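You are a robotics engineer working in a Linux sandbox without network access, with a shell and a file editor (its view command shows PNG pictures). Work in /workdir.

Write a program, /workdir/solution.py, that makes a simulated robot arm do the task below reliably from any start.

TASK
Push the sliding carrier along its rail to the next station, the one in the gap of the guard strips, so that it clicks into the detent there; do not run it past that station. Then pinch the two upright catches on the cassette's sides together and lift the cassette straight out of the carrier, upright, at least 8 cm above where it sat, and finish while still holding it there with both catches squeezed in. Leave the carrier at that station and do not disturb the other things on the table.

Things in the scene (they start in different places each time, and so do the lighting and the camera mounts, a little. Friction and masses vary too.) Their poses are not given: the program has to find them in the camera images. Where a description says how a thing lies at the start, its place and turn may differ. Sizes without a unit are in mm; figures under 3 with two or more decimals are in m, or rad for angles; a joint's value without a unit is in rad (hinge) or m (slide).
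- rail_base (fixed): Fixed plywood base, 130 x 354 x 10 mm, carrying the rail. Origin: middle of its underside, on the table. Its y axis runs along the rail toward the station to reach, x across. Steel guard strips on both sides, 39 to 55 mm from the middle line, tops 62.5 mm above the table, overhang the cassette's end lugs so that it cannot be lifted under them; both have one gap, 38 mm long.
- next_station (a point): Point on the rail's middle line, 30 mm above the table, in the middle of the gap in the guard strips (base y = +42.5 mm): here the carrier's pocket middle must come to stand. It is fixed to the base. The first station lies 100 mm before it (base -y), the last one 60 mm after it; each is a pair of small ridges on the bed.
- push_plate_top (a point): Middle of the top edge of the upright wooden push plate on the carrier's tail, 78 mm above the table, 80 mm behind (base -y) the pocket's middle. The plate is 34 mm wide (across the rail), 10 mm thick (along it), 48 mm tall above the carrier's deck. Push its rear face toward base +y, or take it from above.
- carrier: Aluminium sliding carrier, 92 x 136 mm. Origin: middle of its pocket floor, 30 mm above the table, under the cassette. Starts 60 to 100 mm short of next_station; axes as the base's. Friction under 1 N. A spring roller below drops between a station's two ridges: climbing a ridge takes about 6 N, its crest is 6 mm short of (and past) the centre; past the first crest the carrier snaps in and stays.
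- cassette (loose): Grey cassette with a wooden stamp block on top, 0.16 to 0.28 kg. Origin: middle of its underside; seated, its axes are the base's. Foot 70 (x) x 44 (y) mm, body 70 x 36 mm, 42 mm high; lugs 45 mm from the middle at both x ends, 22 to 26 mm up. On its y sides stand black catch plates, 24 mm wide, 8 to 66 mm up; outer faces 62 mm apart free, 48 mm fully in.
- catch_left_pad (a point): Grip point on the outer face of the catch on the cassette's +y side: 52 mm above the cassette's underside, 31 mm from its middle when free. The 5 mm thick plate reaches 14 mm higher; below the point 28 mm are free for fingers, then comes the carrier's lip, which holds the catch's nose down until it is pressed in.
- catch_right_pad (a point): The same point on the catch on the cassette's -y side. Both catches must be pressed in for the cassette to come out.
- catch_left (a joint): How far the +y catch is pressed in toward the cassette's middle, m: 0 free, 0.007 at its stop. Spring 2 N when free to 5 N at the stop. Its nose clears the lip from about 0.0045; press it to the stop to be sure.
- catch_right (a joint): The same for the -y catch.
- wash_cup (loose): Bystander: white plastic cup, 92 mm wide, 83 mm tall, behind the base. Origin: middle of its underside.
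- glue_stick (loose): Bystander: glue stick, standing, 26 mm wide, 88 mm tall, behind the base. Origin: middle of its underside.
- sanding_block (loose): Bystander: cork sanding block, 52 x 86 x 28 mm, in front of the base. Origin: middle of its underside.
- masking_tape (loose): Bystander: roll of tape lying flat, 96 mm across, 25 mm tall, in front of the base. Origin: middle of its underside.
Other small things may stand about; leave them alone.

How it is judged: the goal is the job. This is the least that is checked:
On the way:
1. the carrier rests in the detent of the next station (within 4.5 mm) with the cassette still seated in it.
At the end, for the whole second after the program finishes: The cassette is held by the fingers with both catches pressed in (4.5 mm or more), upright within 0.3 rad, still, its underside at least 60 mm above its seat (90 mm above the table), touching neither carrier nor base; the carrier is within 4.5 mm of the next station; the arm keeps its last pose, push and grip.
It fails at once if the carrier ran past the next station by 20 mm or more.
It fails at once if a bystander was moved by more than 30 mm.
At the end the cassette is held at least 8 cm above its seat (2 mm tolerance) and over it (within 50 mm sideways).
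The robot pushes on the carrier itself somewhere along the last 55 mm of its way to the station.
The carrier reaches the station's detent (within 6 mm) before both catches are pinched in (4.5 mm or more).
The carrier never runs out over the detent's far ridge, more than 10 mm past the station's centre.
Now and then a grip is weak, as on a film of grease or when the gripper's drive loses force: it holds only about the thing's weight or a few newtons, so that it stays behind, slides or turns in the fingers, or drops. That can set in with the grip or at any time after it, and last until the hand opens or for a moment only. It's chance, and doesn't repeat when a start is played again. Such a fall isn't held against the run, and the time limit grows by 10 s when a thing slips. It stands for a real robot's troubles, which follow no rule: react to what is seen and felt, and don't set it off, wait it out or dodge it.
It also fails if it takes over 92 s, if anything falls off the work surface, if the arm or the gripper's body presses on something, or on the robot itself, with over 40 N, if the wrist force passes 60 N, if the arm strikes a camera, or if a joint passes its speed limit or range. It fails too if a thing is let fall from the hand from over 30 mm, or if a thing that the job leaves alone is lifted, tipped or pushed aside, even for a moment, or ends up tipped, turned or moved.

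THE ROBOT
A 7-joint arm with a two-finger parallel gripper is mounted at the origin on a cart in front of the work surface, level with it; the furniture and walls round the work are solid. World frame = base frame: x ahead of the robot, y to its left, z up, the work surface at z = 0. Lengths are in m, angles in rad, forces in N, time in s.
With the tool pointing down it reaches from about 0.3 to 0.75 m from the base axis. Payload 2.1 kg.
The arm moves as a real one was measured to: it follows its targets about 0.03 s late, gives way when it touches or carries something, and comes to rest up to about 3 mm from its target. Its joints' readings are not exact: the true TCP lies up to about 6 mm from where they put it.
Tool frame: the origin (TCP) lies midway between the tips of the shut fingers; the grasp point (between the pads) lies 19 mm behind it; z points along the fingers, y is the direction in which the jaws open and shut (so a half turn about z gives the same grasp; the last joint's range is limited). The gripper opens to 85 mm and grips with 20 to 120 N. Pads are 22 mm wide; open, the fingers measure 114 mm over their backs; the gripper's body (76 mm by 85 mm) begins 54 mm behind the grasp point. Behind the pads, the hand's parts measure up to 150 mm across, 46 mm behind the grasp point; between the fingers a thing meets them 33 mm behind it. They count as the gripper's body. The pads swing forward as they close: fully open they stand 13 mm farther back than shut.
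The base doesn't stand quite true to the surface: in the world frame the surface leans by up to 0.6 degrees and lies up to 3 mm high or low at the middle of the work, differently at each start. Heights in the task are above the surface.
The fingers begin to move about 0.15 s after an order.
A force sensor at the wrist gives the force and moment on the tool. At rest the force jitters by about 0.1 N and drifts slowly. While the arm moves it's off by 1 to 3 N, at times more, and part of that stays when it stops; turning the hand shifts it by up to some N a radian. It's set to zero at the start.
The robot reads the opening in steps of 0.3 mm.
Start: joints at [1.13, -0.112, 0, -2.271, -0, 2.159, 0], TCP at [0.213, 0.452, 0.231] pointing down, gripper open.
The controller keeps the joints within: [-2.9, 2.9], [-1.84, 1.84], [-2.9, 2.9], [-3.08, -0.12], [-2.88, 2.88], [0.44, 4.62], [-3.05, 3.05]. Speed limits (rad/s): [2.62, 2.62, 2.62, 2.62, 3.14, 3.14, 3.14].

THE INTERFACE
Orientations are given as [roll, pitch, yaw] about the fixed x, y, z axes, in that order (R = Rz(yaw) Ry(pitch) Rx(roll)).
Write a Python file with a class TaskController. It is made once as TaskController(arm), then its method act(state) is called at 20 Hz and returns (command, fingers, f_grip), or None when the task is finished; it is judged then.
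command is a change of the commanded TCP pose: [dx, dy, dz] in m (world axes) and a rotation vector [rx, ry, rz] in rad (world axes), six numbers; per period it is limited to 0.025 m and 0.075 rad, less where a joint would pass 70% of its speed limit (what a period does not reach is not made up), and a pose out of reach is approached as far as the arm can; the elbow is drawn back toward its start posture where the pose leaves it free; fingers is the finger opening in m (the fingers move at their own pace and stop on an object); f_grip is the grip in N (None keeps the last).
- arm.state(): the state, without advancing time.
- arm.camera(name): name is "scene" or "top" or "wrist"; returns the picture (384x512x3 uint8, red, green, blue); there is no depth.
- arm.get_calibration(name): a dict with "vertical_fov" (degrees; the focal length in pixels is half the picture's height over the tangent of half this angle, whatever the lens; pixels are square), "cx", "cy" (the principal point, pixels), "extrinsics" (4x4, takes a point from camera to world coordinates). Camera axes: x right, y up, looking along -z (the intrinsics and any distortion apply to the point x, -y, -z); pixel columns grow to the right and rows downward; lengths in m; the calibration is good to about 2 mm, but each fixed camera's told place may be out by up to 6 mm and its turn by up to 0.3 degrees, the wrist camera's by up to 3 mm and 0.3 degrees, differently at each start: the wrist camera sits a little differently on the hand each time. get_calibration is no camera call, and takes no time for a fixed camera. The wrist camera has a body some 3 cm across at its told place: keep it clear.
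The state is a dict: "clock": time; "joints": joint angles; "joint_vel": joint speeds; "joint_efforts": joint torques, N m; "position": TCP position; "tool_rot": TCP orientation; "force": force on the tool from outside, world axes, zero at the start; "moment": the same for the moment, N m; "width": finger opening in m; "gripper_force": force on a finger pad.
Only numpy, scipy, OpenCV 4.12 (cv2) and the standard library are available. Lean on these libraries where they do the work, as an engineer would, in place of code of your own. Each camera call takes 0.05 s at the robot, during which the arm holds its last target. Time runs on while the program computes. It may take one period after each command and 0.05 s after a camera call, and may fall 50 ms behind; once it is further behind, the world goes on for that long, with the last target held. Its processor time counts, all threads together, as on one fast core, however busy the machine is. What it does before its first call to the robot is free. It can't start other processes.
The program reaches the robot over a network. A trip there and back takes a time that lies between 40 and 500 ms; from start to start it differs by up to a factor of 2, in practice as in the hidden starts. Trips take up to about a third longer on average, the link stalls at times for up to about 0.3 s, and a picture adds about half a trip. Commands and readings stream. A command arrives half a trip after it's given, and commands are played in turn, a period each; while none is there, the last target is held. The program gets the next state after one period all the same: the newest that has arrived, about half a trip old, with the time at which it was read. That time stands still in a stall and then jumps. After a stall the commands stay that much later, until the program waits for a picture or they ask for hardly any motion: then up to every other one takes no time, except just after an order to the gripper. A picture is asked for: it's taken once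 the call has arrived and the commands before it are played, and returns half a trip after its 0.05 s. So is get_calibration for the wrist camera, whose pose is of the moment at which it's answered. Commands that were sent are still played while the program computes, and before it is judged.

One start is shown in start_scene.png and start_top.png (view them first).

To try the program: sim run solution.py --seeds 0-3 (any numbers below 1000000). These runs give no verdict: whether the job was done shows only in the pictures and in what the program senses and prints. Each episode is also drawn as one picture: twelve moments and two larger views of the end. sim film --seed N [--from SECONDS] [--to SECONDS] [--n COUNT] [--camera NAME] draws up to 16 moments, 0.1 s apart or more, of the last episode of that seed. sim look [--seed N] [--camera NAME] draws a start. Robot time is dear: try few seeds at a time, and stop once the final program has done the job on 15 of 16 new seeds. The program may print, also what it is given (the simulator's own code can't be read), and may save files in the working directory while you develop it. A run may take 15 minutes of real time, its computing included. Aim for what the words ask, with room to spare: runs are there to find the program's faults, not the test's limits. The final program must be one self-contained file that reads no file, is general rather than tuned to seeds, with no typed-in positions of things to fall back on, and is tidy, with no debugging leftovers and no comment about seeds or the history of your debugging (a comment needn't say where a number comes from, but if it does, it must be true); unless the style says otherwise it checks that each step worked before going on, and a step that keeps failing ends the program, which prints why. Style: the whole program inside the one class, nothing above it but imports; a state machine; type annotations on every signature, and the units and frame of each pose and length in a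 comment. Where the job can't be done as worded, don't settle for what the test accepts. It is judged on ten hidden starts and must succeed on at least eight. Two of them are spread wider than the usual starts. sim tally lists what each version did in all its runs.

View /workdir/start_scene.png

View /workdir/start_top.png

```bash
cd /workdir; ls -la; sim --help; sim run --help; sim look --help; sim film --help; nproc; python3 -c "import cv2,scipy,sys;print(cv2.__version__,scipy.__version__,sys.version)"
```

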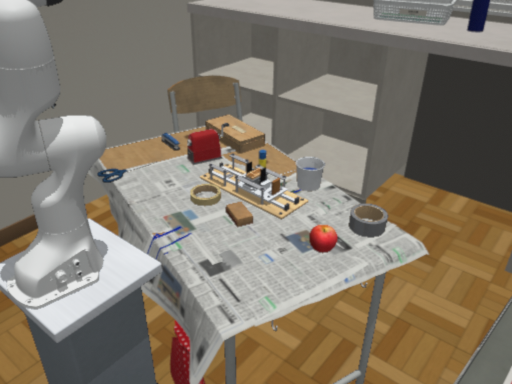

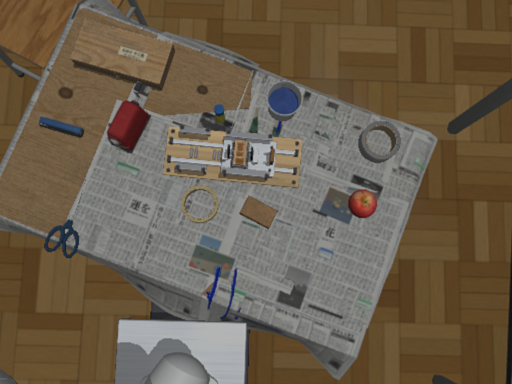

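```text
total 508
drwxr-xr-x  3 agent agent   4096 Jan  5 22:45 .
drwxr-xr-x 23 root  root    4096 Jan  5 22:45 ..
drwxr-xr-x  2 agent agent   4096 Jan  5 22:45 pics
-rw-r--r--  1 agent agent 240325 Jan  1  1970 start_scene.png
-rw-r--r--  1 agent agent 265961 Jan  1  1970 start_top.png
usage: sim [-h] {run,look,film,tally} ...

positional arguments:
  {run,look,film,tally}

options:
  -h, --help            show this help message and exit
usage: sim run [-h] [--seeds SEEDS] [--film] program

positional arguments:
  program

options:
  -h, --help     show this help message and exit
  --seeds SEEDS
  --film
usage: sim look [-h] [--seed SEED] [--camera CAMERA]

options:
  -h, --help       show this help message and exit
  --seed SEED
  --camera CAMERA
usage: sim film [-h] [--seed SEED] [--from START] [--to STOP] [--n N]
                [--camera CAMERA]

options:
  -h, --help       show this help message and exit
  --seed SEED
  --from START
  --to STOP
  --n N
  --camera CAMERA
4
4.12.0 1.16.1 3.13.15 (main, Aug  5 2026, 12:25:43) [GCC 15.3.0]
```

```bash
cd /workdir; for s in 0 1 2 3 4 5 6 7; do sim look --seed $s --camera top; done; sim look --seed 0 --camera wrist; ls pics; python3 -c "
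import cv2,glob
for f in glob.glob('pics/*'): print(f,cv2.imread(f).shape)"; pip list 2>/dev/null
```

```text
picture: /workdir/pics/look_1.png
picture: /workdir/pics/look_2.png
picture: /workdir/pics/look_3.png
picture: /workdir/pics/look_4.png
picture: /workdir/pics/look_5.png
picture: /workdir/pics/look_6.png
picture: /workdir/pics/look_7.png
picture: /workdir/pics/look_8.png
picture: /workdir/pics/look_9.png
look_1.png
look_2.png
look_3.png
look_4.png
look_5.png
look_6.png
look_7.png
look_8.png
look_9.png
pics/look_5.png (384, 512, 3)
pics/look_8.png (384, 512, 3)
pics/look_9.png (384, 512, 3)
pics/look_4.png (384, 512, 3)
pics/look_3.png (384, 512, 3)
pics/look_6.png (384, 512, 3)
pics/look_7.png (384, 512, 3)
pics/look_1.png (384, 512, 3)
pics/look_2.png (384, 512, 3)
```

```bash
cd /workdir; mkdir -p dev; python3 -c "
import cv2,numpy as np
im=[cv2.imread(f'pics/look_{i}.png') for i in range(1,10)]
cv2.imwrite('dev/m.png',np.vstack([np.hstack(im[i:i+3]) for i in (0,3,6)]))"
```

View /workdir/dev/m.png

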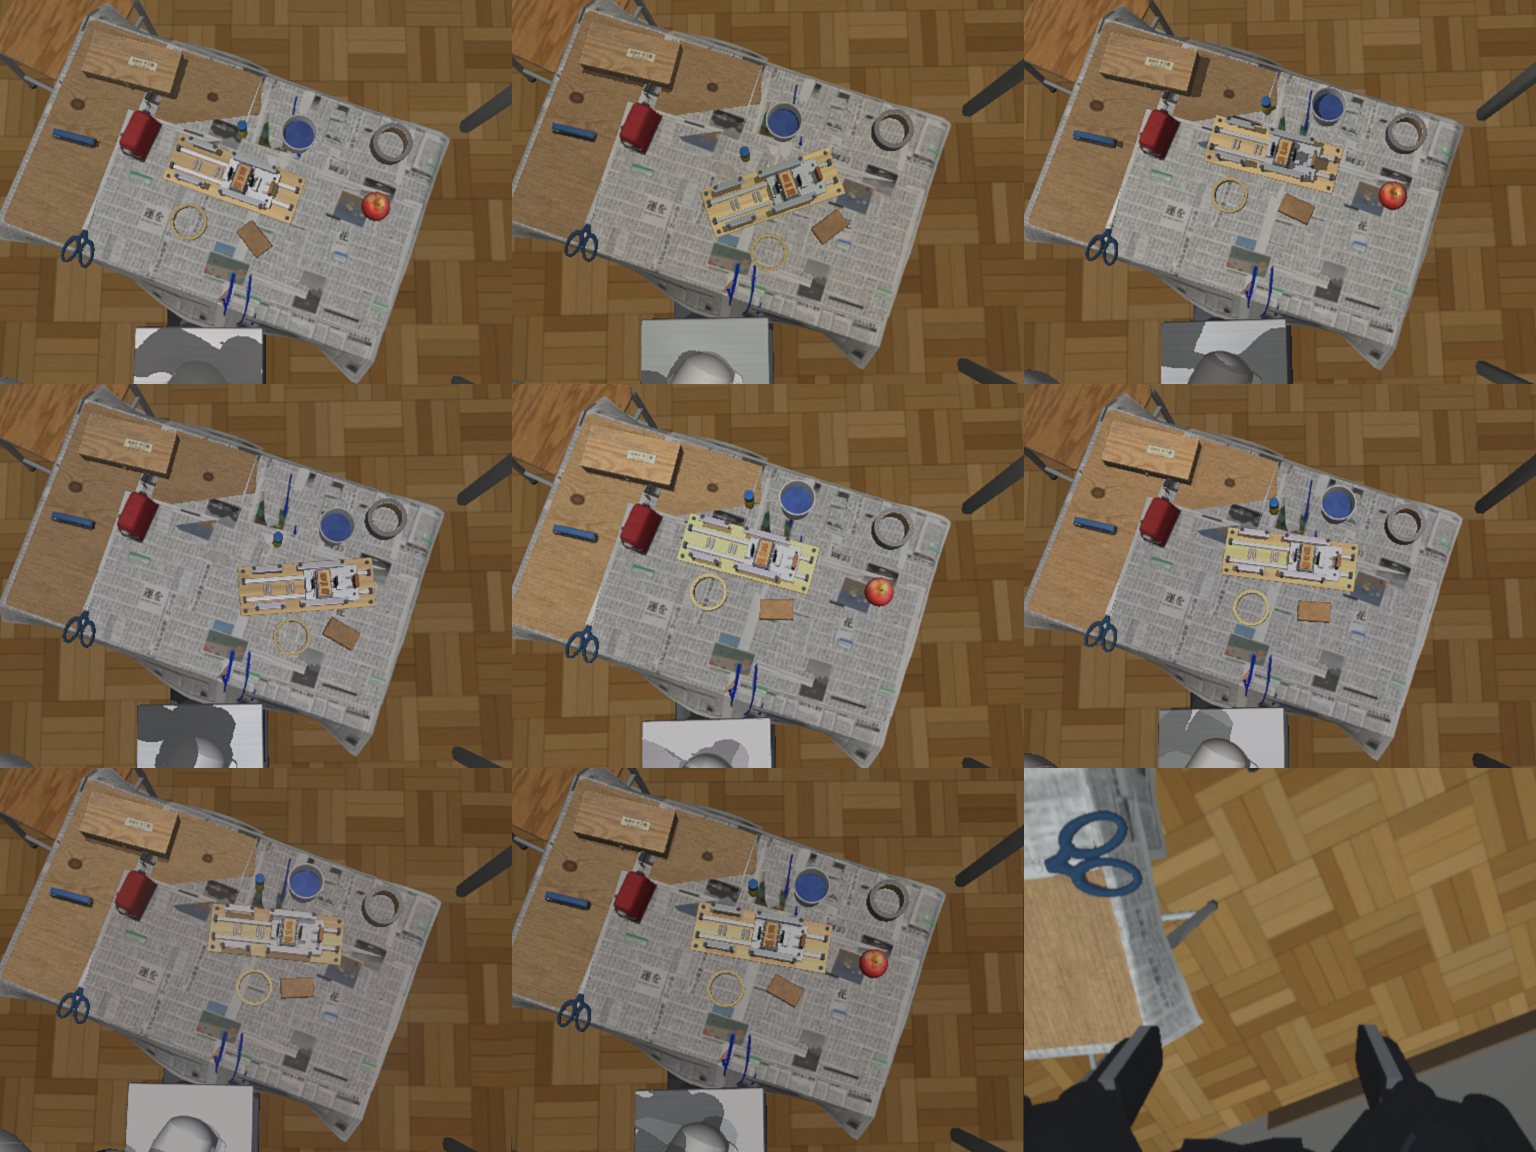

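```bash
cd /workdir; cat > dev/probe0.py <<'E'
import numpy as np, pickle, time, os
class TaskController:
    def __init__(s,arm): s.arm=arm
    def act(s,st):
        d={'st':st}
        for n in ('top','scene','wrist'):
            d[n]=(s.arm.camera(n),s.arm.get_calibration(n))
        import hashlib
        h=hashlib.md5(d['top'][1]['extrinsics'].__repr__().encode()).hexdigest()[:6]
        pickle.dump(d,open(f'dev/p0_{h}.pkl','wb'))
        print(h)
        print(st)
        for n in ('top','scene','wrist'): print(n,d[n][1])
        return None
E
sim run dev/probe0.py --seeds 0-1; ls dev
```

```text
seed 0: ran (2.42 s)
  peaks (forces smoothed over 0.04 s; joint_speed as a share of its limit): {'wrist_N': 0.03, 'joint_speed': 0.0}
  printed:
    272fde
    {'clock': 0.0, 'joints': array([ 1.12980340e+00, -1.12383616e-01,  2.59432237e-05, -2.27317639e+00,
           -6.55893620e-05,  2.15958620e+00,  2.56489698e-05]), 'joint_vel': array([-8.50391277e-04, -3.49175817e-04, -7.36466290e-04,  1.67577953e-05,
            3.44739978e-04,  1.42329734e-03,  1.60483562e-05]), 'joint_efforts': array([ 7.49841210e-03, -2.70253014e+01, -9.88668188e-02,  2.36180644e+01,
            6.60911007e-01,  2.60495343e+00,  9.31141984e-02]), 'position': array([0.21307014, 0.45142658, 0.23066399]), 'tool_rot': array([3.14153521e+00, 1.20657283e-03, 1.12983996e+00]), 'force': array([0., 0., 0.]), 'moment': array([-0.00204012, -0.00131962, -0.00306866]), 'gripper_force': 0.0, 'width': 0.08539799999999999}
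    top {'vertical_fov': 39.5745452562412, 'cx': 256.7324081807632, 'cy': 190.79473821093805, 'extrinsics': array([[ 0.00262489,  0.98879693, -0.1492439 ,  0.29408579],
           [-0.99999068,  0.00208386, -0.00378138, -0.14894773],
           [-0.00342801,  0.14925244,  0.98879318,  1.3801618 ],
           [ 0.        ,  0.        ,  0.        ,  1.        ]])}
    scene {'vertical_fov': 45.245628663989756, 'cx': 246.86373460407683, 'cy': 186.20597457737682, 'extrinsics': array([[ 0.62621354,  0.40355984, -0.66708025, -0.41888922],
           [-0.77893573,  0.28718339, -0.55748078, -0.91335352],
           [-0.03340249,  0.86871466,  0.49418531,  0.73339043],
           [ 0.        ,  0.        ,  0.        ,  1.        ]])}
    wrist {'vertical_fov': 59.10030583566111, 'cx': 259.5639527707498, 'cy': 185.89681618028956, 'extrinsics': array([[-9.04540189e-01, -4.03924189e-01, -1.36573409e-01,
             1.67231230e-01],
           [ 4.26388372e-01, -8.56844827e-01, -2.89844611e-01,
             3.81974526e-01],
           [ 5.30306749e-05, -3.20409412e-01,  9.47279159e-01,
             3.72087575e-01],
           [ 0.00000000e+00,  0.00000000e+00,  0.00000000e+00,
             1.00000000e+00]])}
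seed 1: ran (2.84 s)
  peaks (forces smoothed over 0.04 s; joint_speed as a share of its limit): {'wrist_N': 0.03, 'joint_speed': 0.0}
  printed:
    207f12
    {'clock': 0.0, 'joints': array([ 1.12984693e+00, -1.12367707e-01,  3.01856168e-06, -2.27319299e+00,
           -6.18706906e-05,  2.15963077e+00, -6.49720378e-06]), 'joint_vel': array([-6.26270250e-04, -1.88396603e-04,  8.93380264e-04,  7.54647471e-04,
            6.29838987e-04,  3.85729072e-04,  6.96825734e-05]), 'joint_efforts': array([ -0.13538015, -26.78230014,  -0.25082728,  23.71102439,
             0.67335528,   2.62754682,   0.09447586]), 'position': array([0.21306154, 0.45143485, 0.23065244]), 'tool_rot': array([3.14154091e+00, 1.19451077e-03, 1.12989079e+00]), 'force': array([0., 0., 0.]), 'moment': array([ 0.00302818, -0.00692834,  0.00204982]), 'gripper_force': 0.0, 'width': 0.08539799999999999}
    top {'vertical_fov': 39.5745452562412, 'cx': 256.7324081807632, 'cy': 190.79473821093805, 'extrinsics': array([[-0.01913264,  0.99296725, -0.11683315,  0.30499633],
           [-0.99980457, -0.01841974,  0.00717866, -0.15120447],
           [ 0.00497614,  0.11694766,  0.99312561,  1.37425225],
           [ 0.        ,  0.        ,  0.        ,  1.        ]])}
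    scene {'vertical_fov': 45.245628663989756, 'cx': 246.86373460407683, 'cy': 186.20597457737682, 'extrinsics': array([[ 0.63411207,  0.39127637, -0.6669368 , -0.39670745],
           [-0.77319397,  0.31132615, -0.55249173, -0.89046984],
           [-0.0085421 ,  0.86601318,  0.49994819,  0.74496518],
           [ 0.        ,  0.        ,  0.        ,  1.        ]])}
    wrist {'vertical_fov': 59.10030583566111, 'cx': 259.5639527707498, 'cy': 185.89681618028956, 'extrinsics': array([[-9.04551973e-01, -4.03900312e-01, -1.36565977e-01,
             1.67224325e-01],
           [ 4.26363372e-01, -8.56856117e-01, -2.89848010e-01,
             3.81977078e-01],
           [ 5.23089465e-05, -3.20409320e-01,  9.47279191e-01,
             3.72087745e-01],
           [ 0.00000000e+00,  0.00000000e+00,  0.00000000e+00,
             1.00000000e+00]])}
2 run
m.png
p0_207f12.pkl
p0_272fde.pkl
probe0.py
```

```bash
cd /workdir; cat > dev/u.py <<'E'
import numpy as np, cv2, pickle
def proj(P,c):
    E=c['extrinsics']; q=(np.asarray(P)-E[:3,3])@E[:3,:3]; f=192/np.tan(np.radians(c['vertical_fov'])/2)
    return np.stack([c['cx']+f*q[...,0]/-q[...,2], c['cy']+f*q[...,1]/q[...,2]],-1)
def back(uv,z,c):
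    E=c['extrinsics']; f=192/np.tan(np.radians(c['vertical_fov'])/2)
    d=E[:3,:3]@np.array([(uv[0]-c['cx'])/f,-(uv[1]-c['cy'])/f,-1]); return E[:3,3]+d*(z-E[2,3])/d[2]
E
python3 -c "
import sys;sys.path.insert(0,'dev')
from u import *
d=pickle.load(open('dev/p0_272fde.pkl','rb'))
im,c=d['top']
for p in [(180,135),(164,181),(293,224),(307,175)]: print(back(p,0.01,c))
a=cv2.resize(im[110:250,140:330,::-1],None,fx=4,fy=4,interpolation=cv2.INTER_CUBIC)
b=cv2.resize(cv2.imread('pics/look_5.png')[100:240,140:330],None,fx=4,fy=4,interpolation=cv2.INTER_CUBIC)
c=cv2.resize(cv2.imread('pics/look_2.png')[120:260,160:350],None,fx=4,fy=4,interpolation=cv2.INTER_CUBIC)
e=cv2.resize(cv2.imread('pics/look_7.png')[100:240,180:370],None,fx=4,fy=4,interpolation=cv2.INTER_CUBIC)
cv2.imwrite('dev/m.png',np.vstack([np.hstack([a,b]),np.hstack([c,e])]))"
```

View /workdir/dev/m.png

```text
[0.64940223 0.05921816 0.01      ]
[0.52618984 0.09795711 0.01      ]
[ 0.41472525 -0.23720652  0.01      ]
[ 0.54281617 -0.27466259  0.01      ]
```

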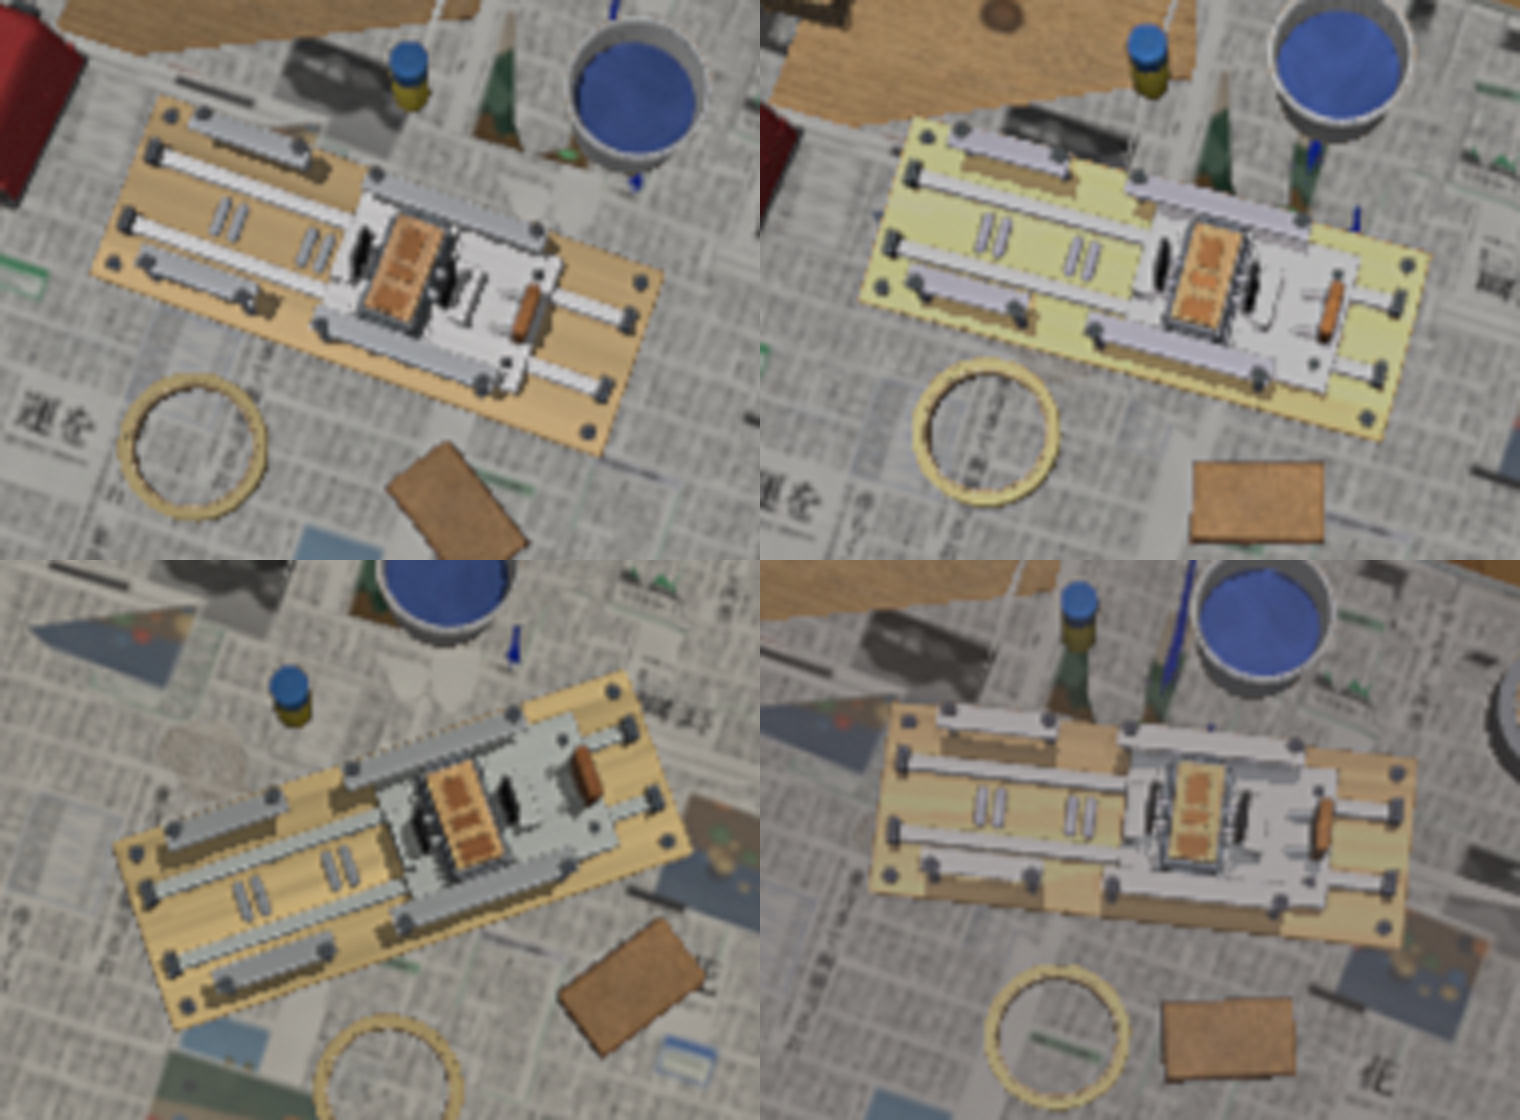

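```bash
cd /workdir; cat > dev/probe1.py <<'E'
import numpy as np, pickle
from scipy.spatial.transform import Rotation as Ro
class TaskController:
    def __init__(s,arm):
        s.arm=arm; s.g=s.run(); s.w=0.085
    def act(s,st):
        s.st=st
        return next(s.g,None)
    def move(s,p,yaw,v=0.25):
        R=Ro.from_euler('xyz',[np.pi,0,yaw]); d=np.r_[p-s.p,(R*s.R.inv()).as_rotvec()]
        n=int(max(np.linalg.norm(d[:3])/v,np.linalg.norm(d[3:])/0.9,0.3)*1.5*20)+1
        t=np.linspace(0,1,n+1)
        for k in np.diff(3*t*t-2*t**3): yield d*k,s.w,20
        s.p=p;s.R=R
        for i in range(12): yield np.zeros(6),s.w,20
    def run(s):
        s.p=s.st['position'].copy(); s.R=Ro.from_euler('xyz',s.st['tool_rot'])
        c=np.array([0.533,-0.089,0]); yaw=-0.315; B=Ro.from_euler('z',yaw); out=[]
        for q,dy,w in [((0,0,.23),0,.085),((0,0,.16),0,.085),((-.05,0,.16),0,.085),((0.04,0,.16),0,.085),((0,.08,.15),0,.07),((0,-.12,.15),0,.022),((0.02,-.03,.125),0,0.0),((0.02,-.03,.125),0,.048),((0,0,.18),1.0,.085),((0,0,.18),-1.0,.085)]:
            s.w=w
            yield from s.move(c+B.apply(q),yaw+dy)
            im=s.arm.camera('wrist'); ca=s.arm.get_calibration('wrist'); st=s.arm.state()
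            out.append((im,ca,st)); print(st['clock'],np.round((st['position']-s.p)*1e3,1),st['force'].round(1),st['width'])
        pickle.dump(out,open('dev/p1.pkl','wb'))
E
sim run dev/probe1.py --seeds 0; python3 -c "
import sys;sys.path.insert(0,'dev')
from u import *
d=pickle.load(open('dev/p1.pkl','rb'))
im=[x[0][...,::-1] for x in d]
for i,x in enumerate(im): cv2.imwrite(f'dev/w{i}.png',cv2.resize(x,None,fx=3,fy=3,interpolation=cv2.INTER_CUBIC))
im+=im[:2]
cv2.imwrite('dev/m.png',np.vstack([np.hstack(im[i:i+3]) for i in (0,3,6,9)]))"
```

View /workdir/dev/m.png

View /workdir/dev/w1.png

```text
seed 0: ran (25.96 s)
  peaks (forces smoothed over 0.04 s; joint_speed as a share of its limit): {'wrist_N': 2.38, 'joint_speed': 0.38}
  printed:
    4.8333 [-0.   0.1 -0.3] [ 0.5 -0.6 -0.1] 0.084882
    6.4667 [-0.1  0.9  0.1] [ 0.5 -0.6 -0. ] 0.084882
    8.075 [-0.3  0.7  0.1] [ 0.8 -0.5 -0.1] 0.084882
    9.7583 [ 0.3  0.8 -0.4] [ 0.5 -0.8 -0. ] 0.084882
    11.4083 [-0.   0.7 -0.7] [ 0.5 -0.7 -0. ] 0.069918
    13.7833 [-0.6  0.9 -0. ] [ 0.5 -0.5  0. ] 0.021929999999999998
    15.4917 [ 0.3  0.6 -0.6] [ 0.5 -0.7 -0. ] 0.0
    17.0833 [ 0.3  0.8 -0.6] [ 0.5 -0.6  0. ] 0.047987999999999996
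    19.9333 [ 1.  -0.2 -0.3] [ 0.3  0.1 -0.2] 0.084882
    24.575 [ 0.8  0.4 -0.5] [ 0.2 -1.3 -0. ] 0.084882
seed 0 drawn, picture: /workdir/pics/film_3_0.png
1 run
```

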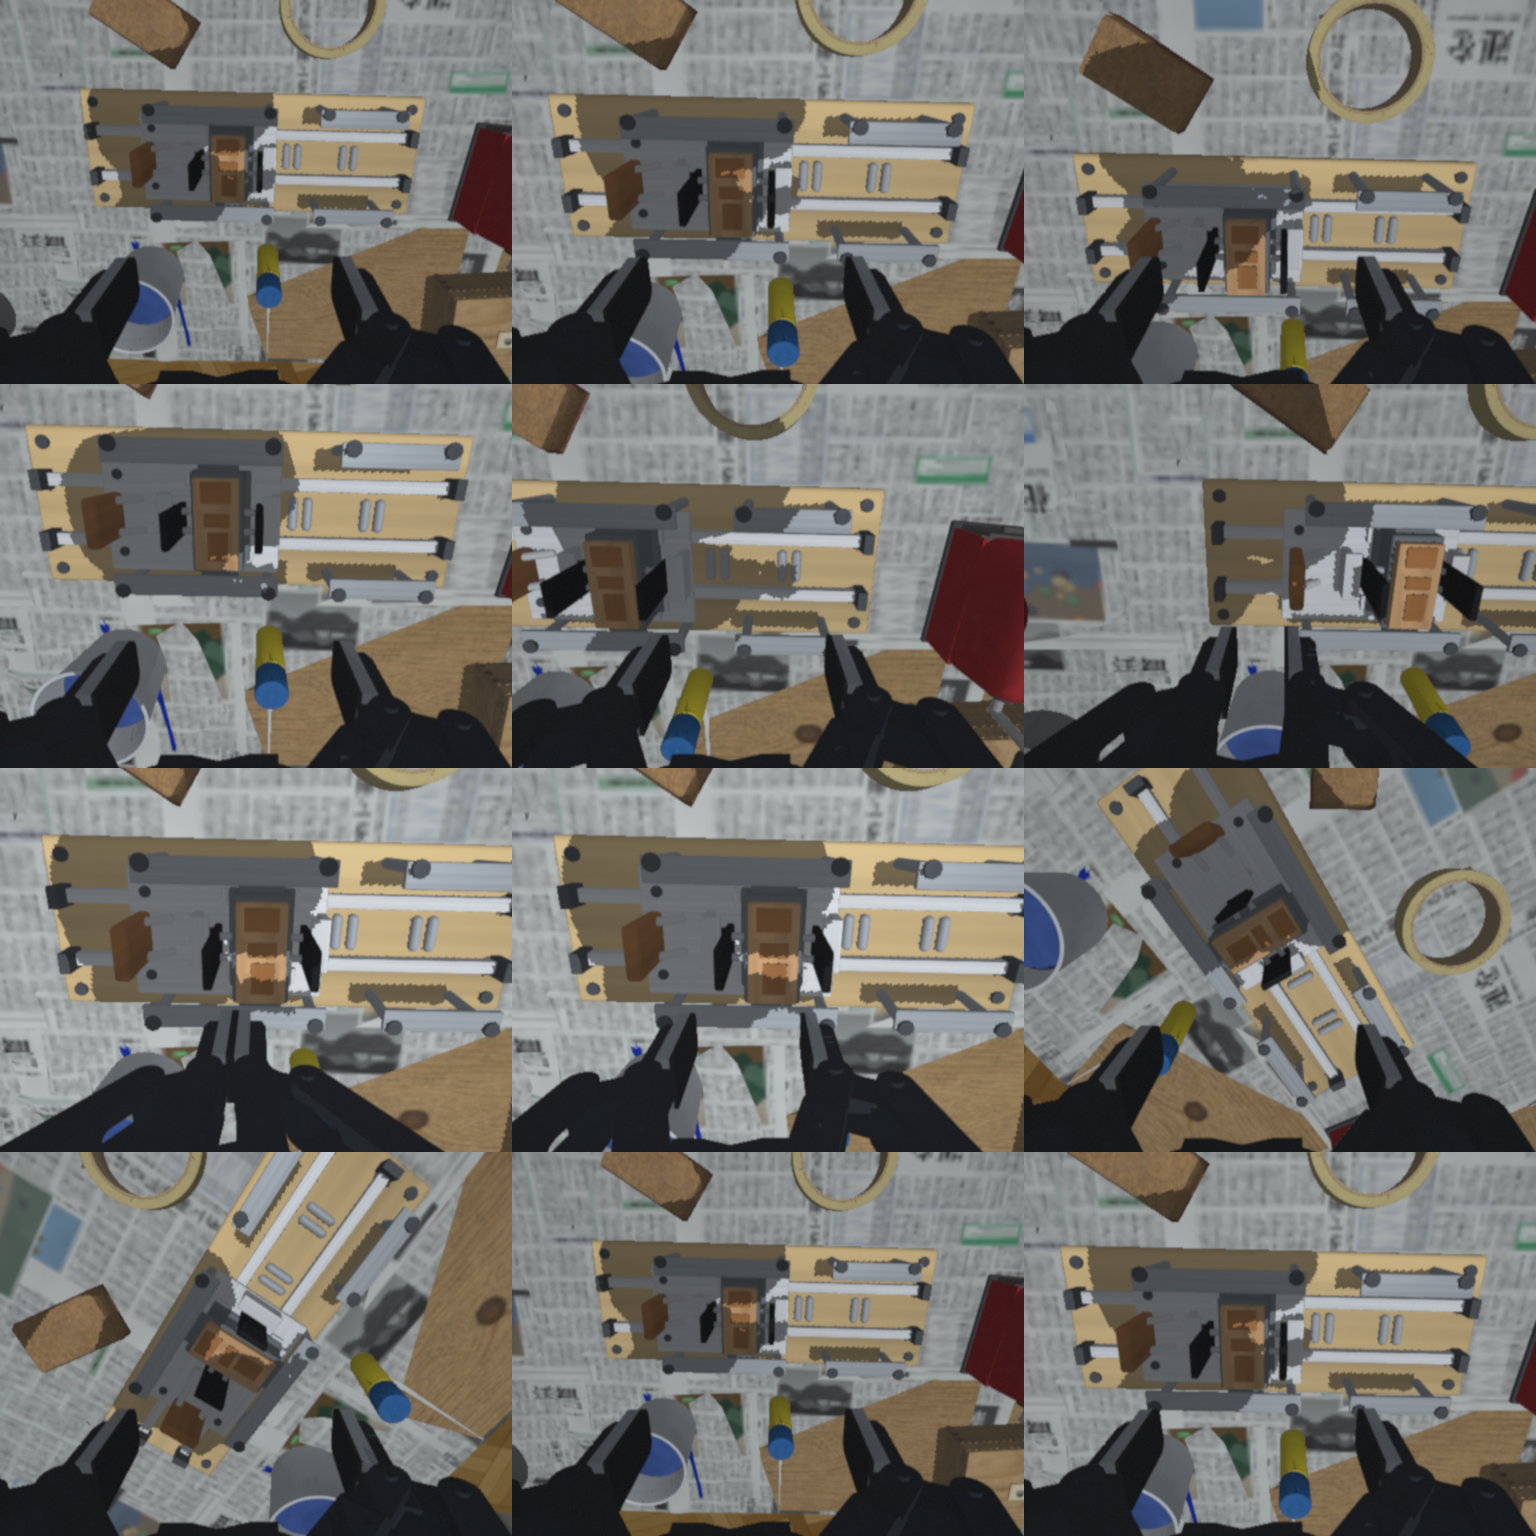

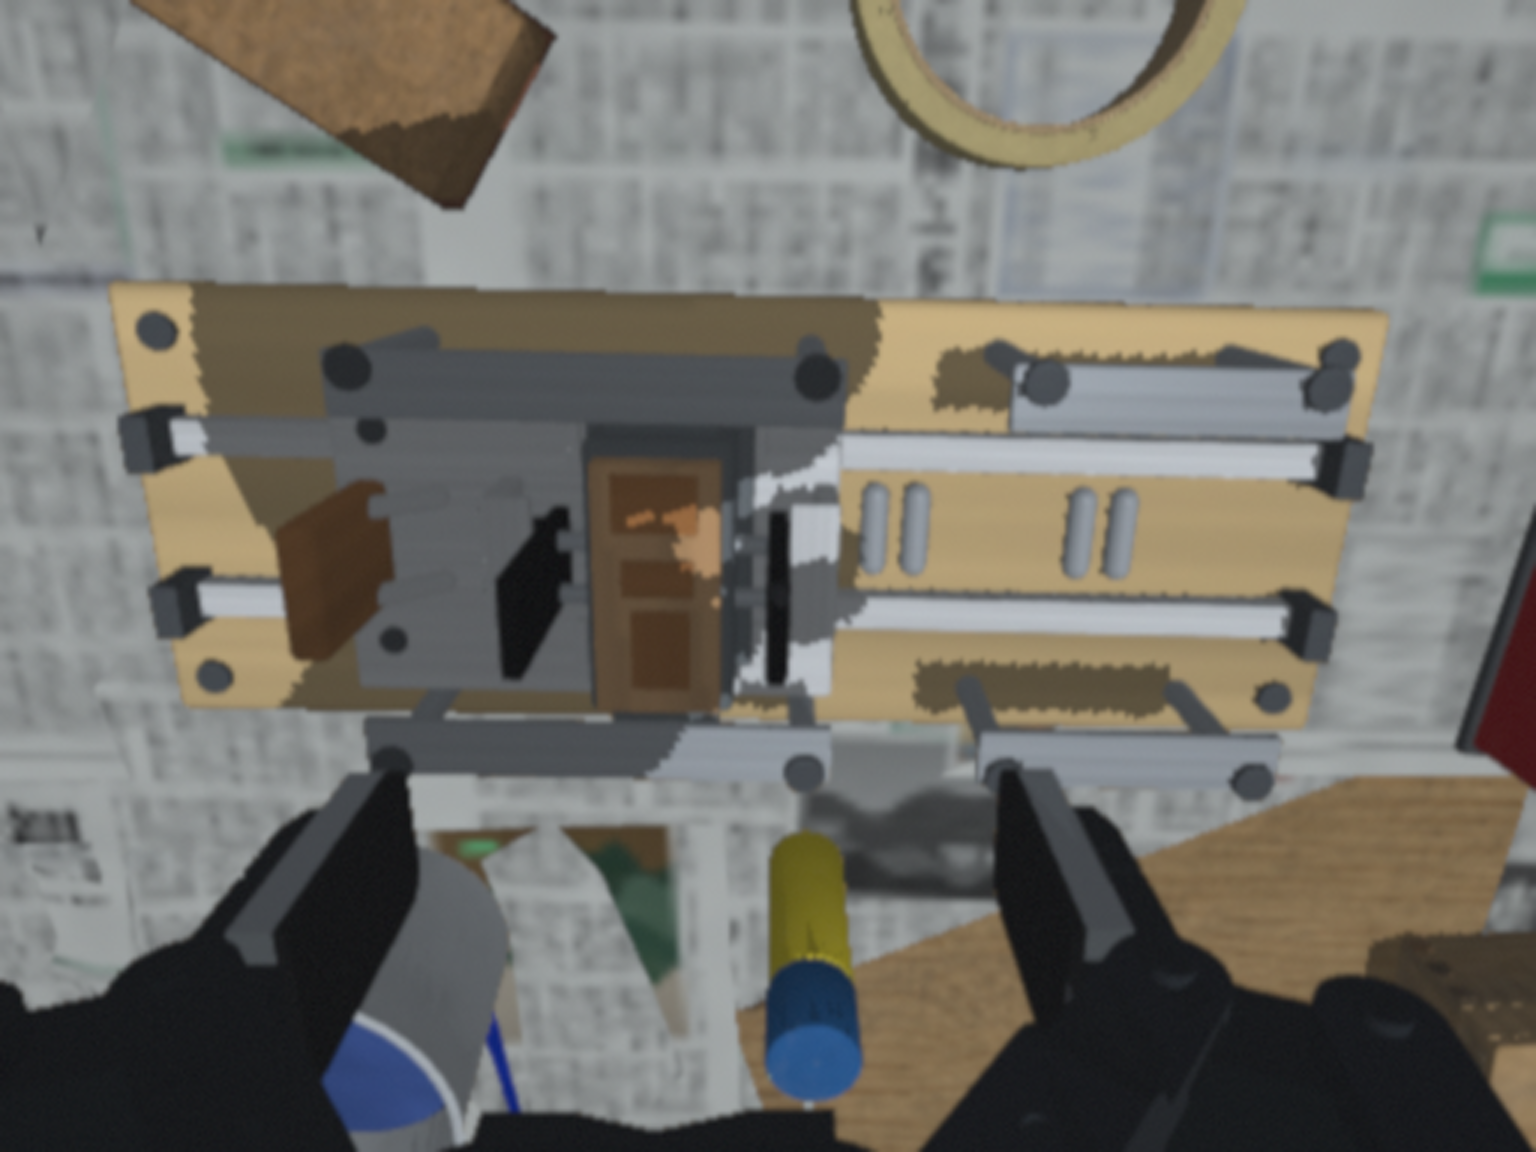

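View /workdir/dev/w3.png

View /workdir/dev/w5.png

View /workdir/dev/w7.png

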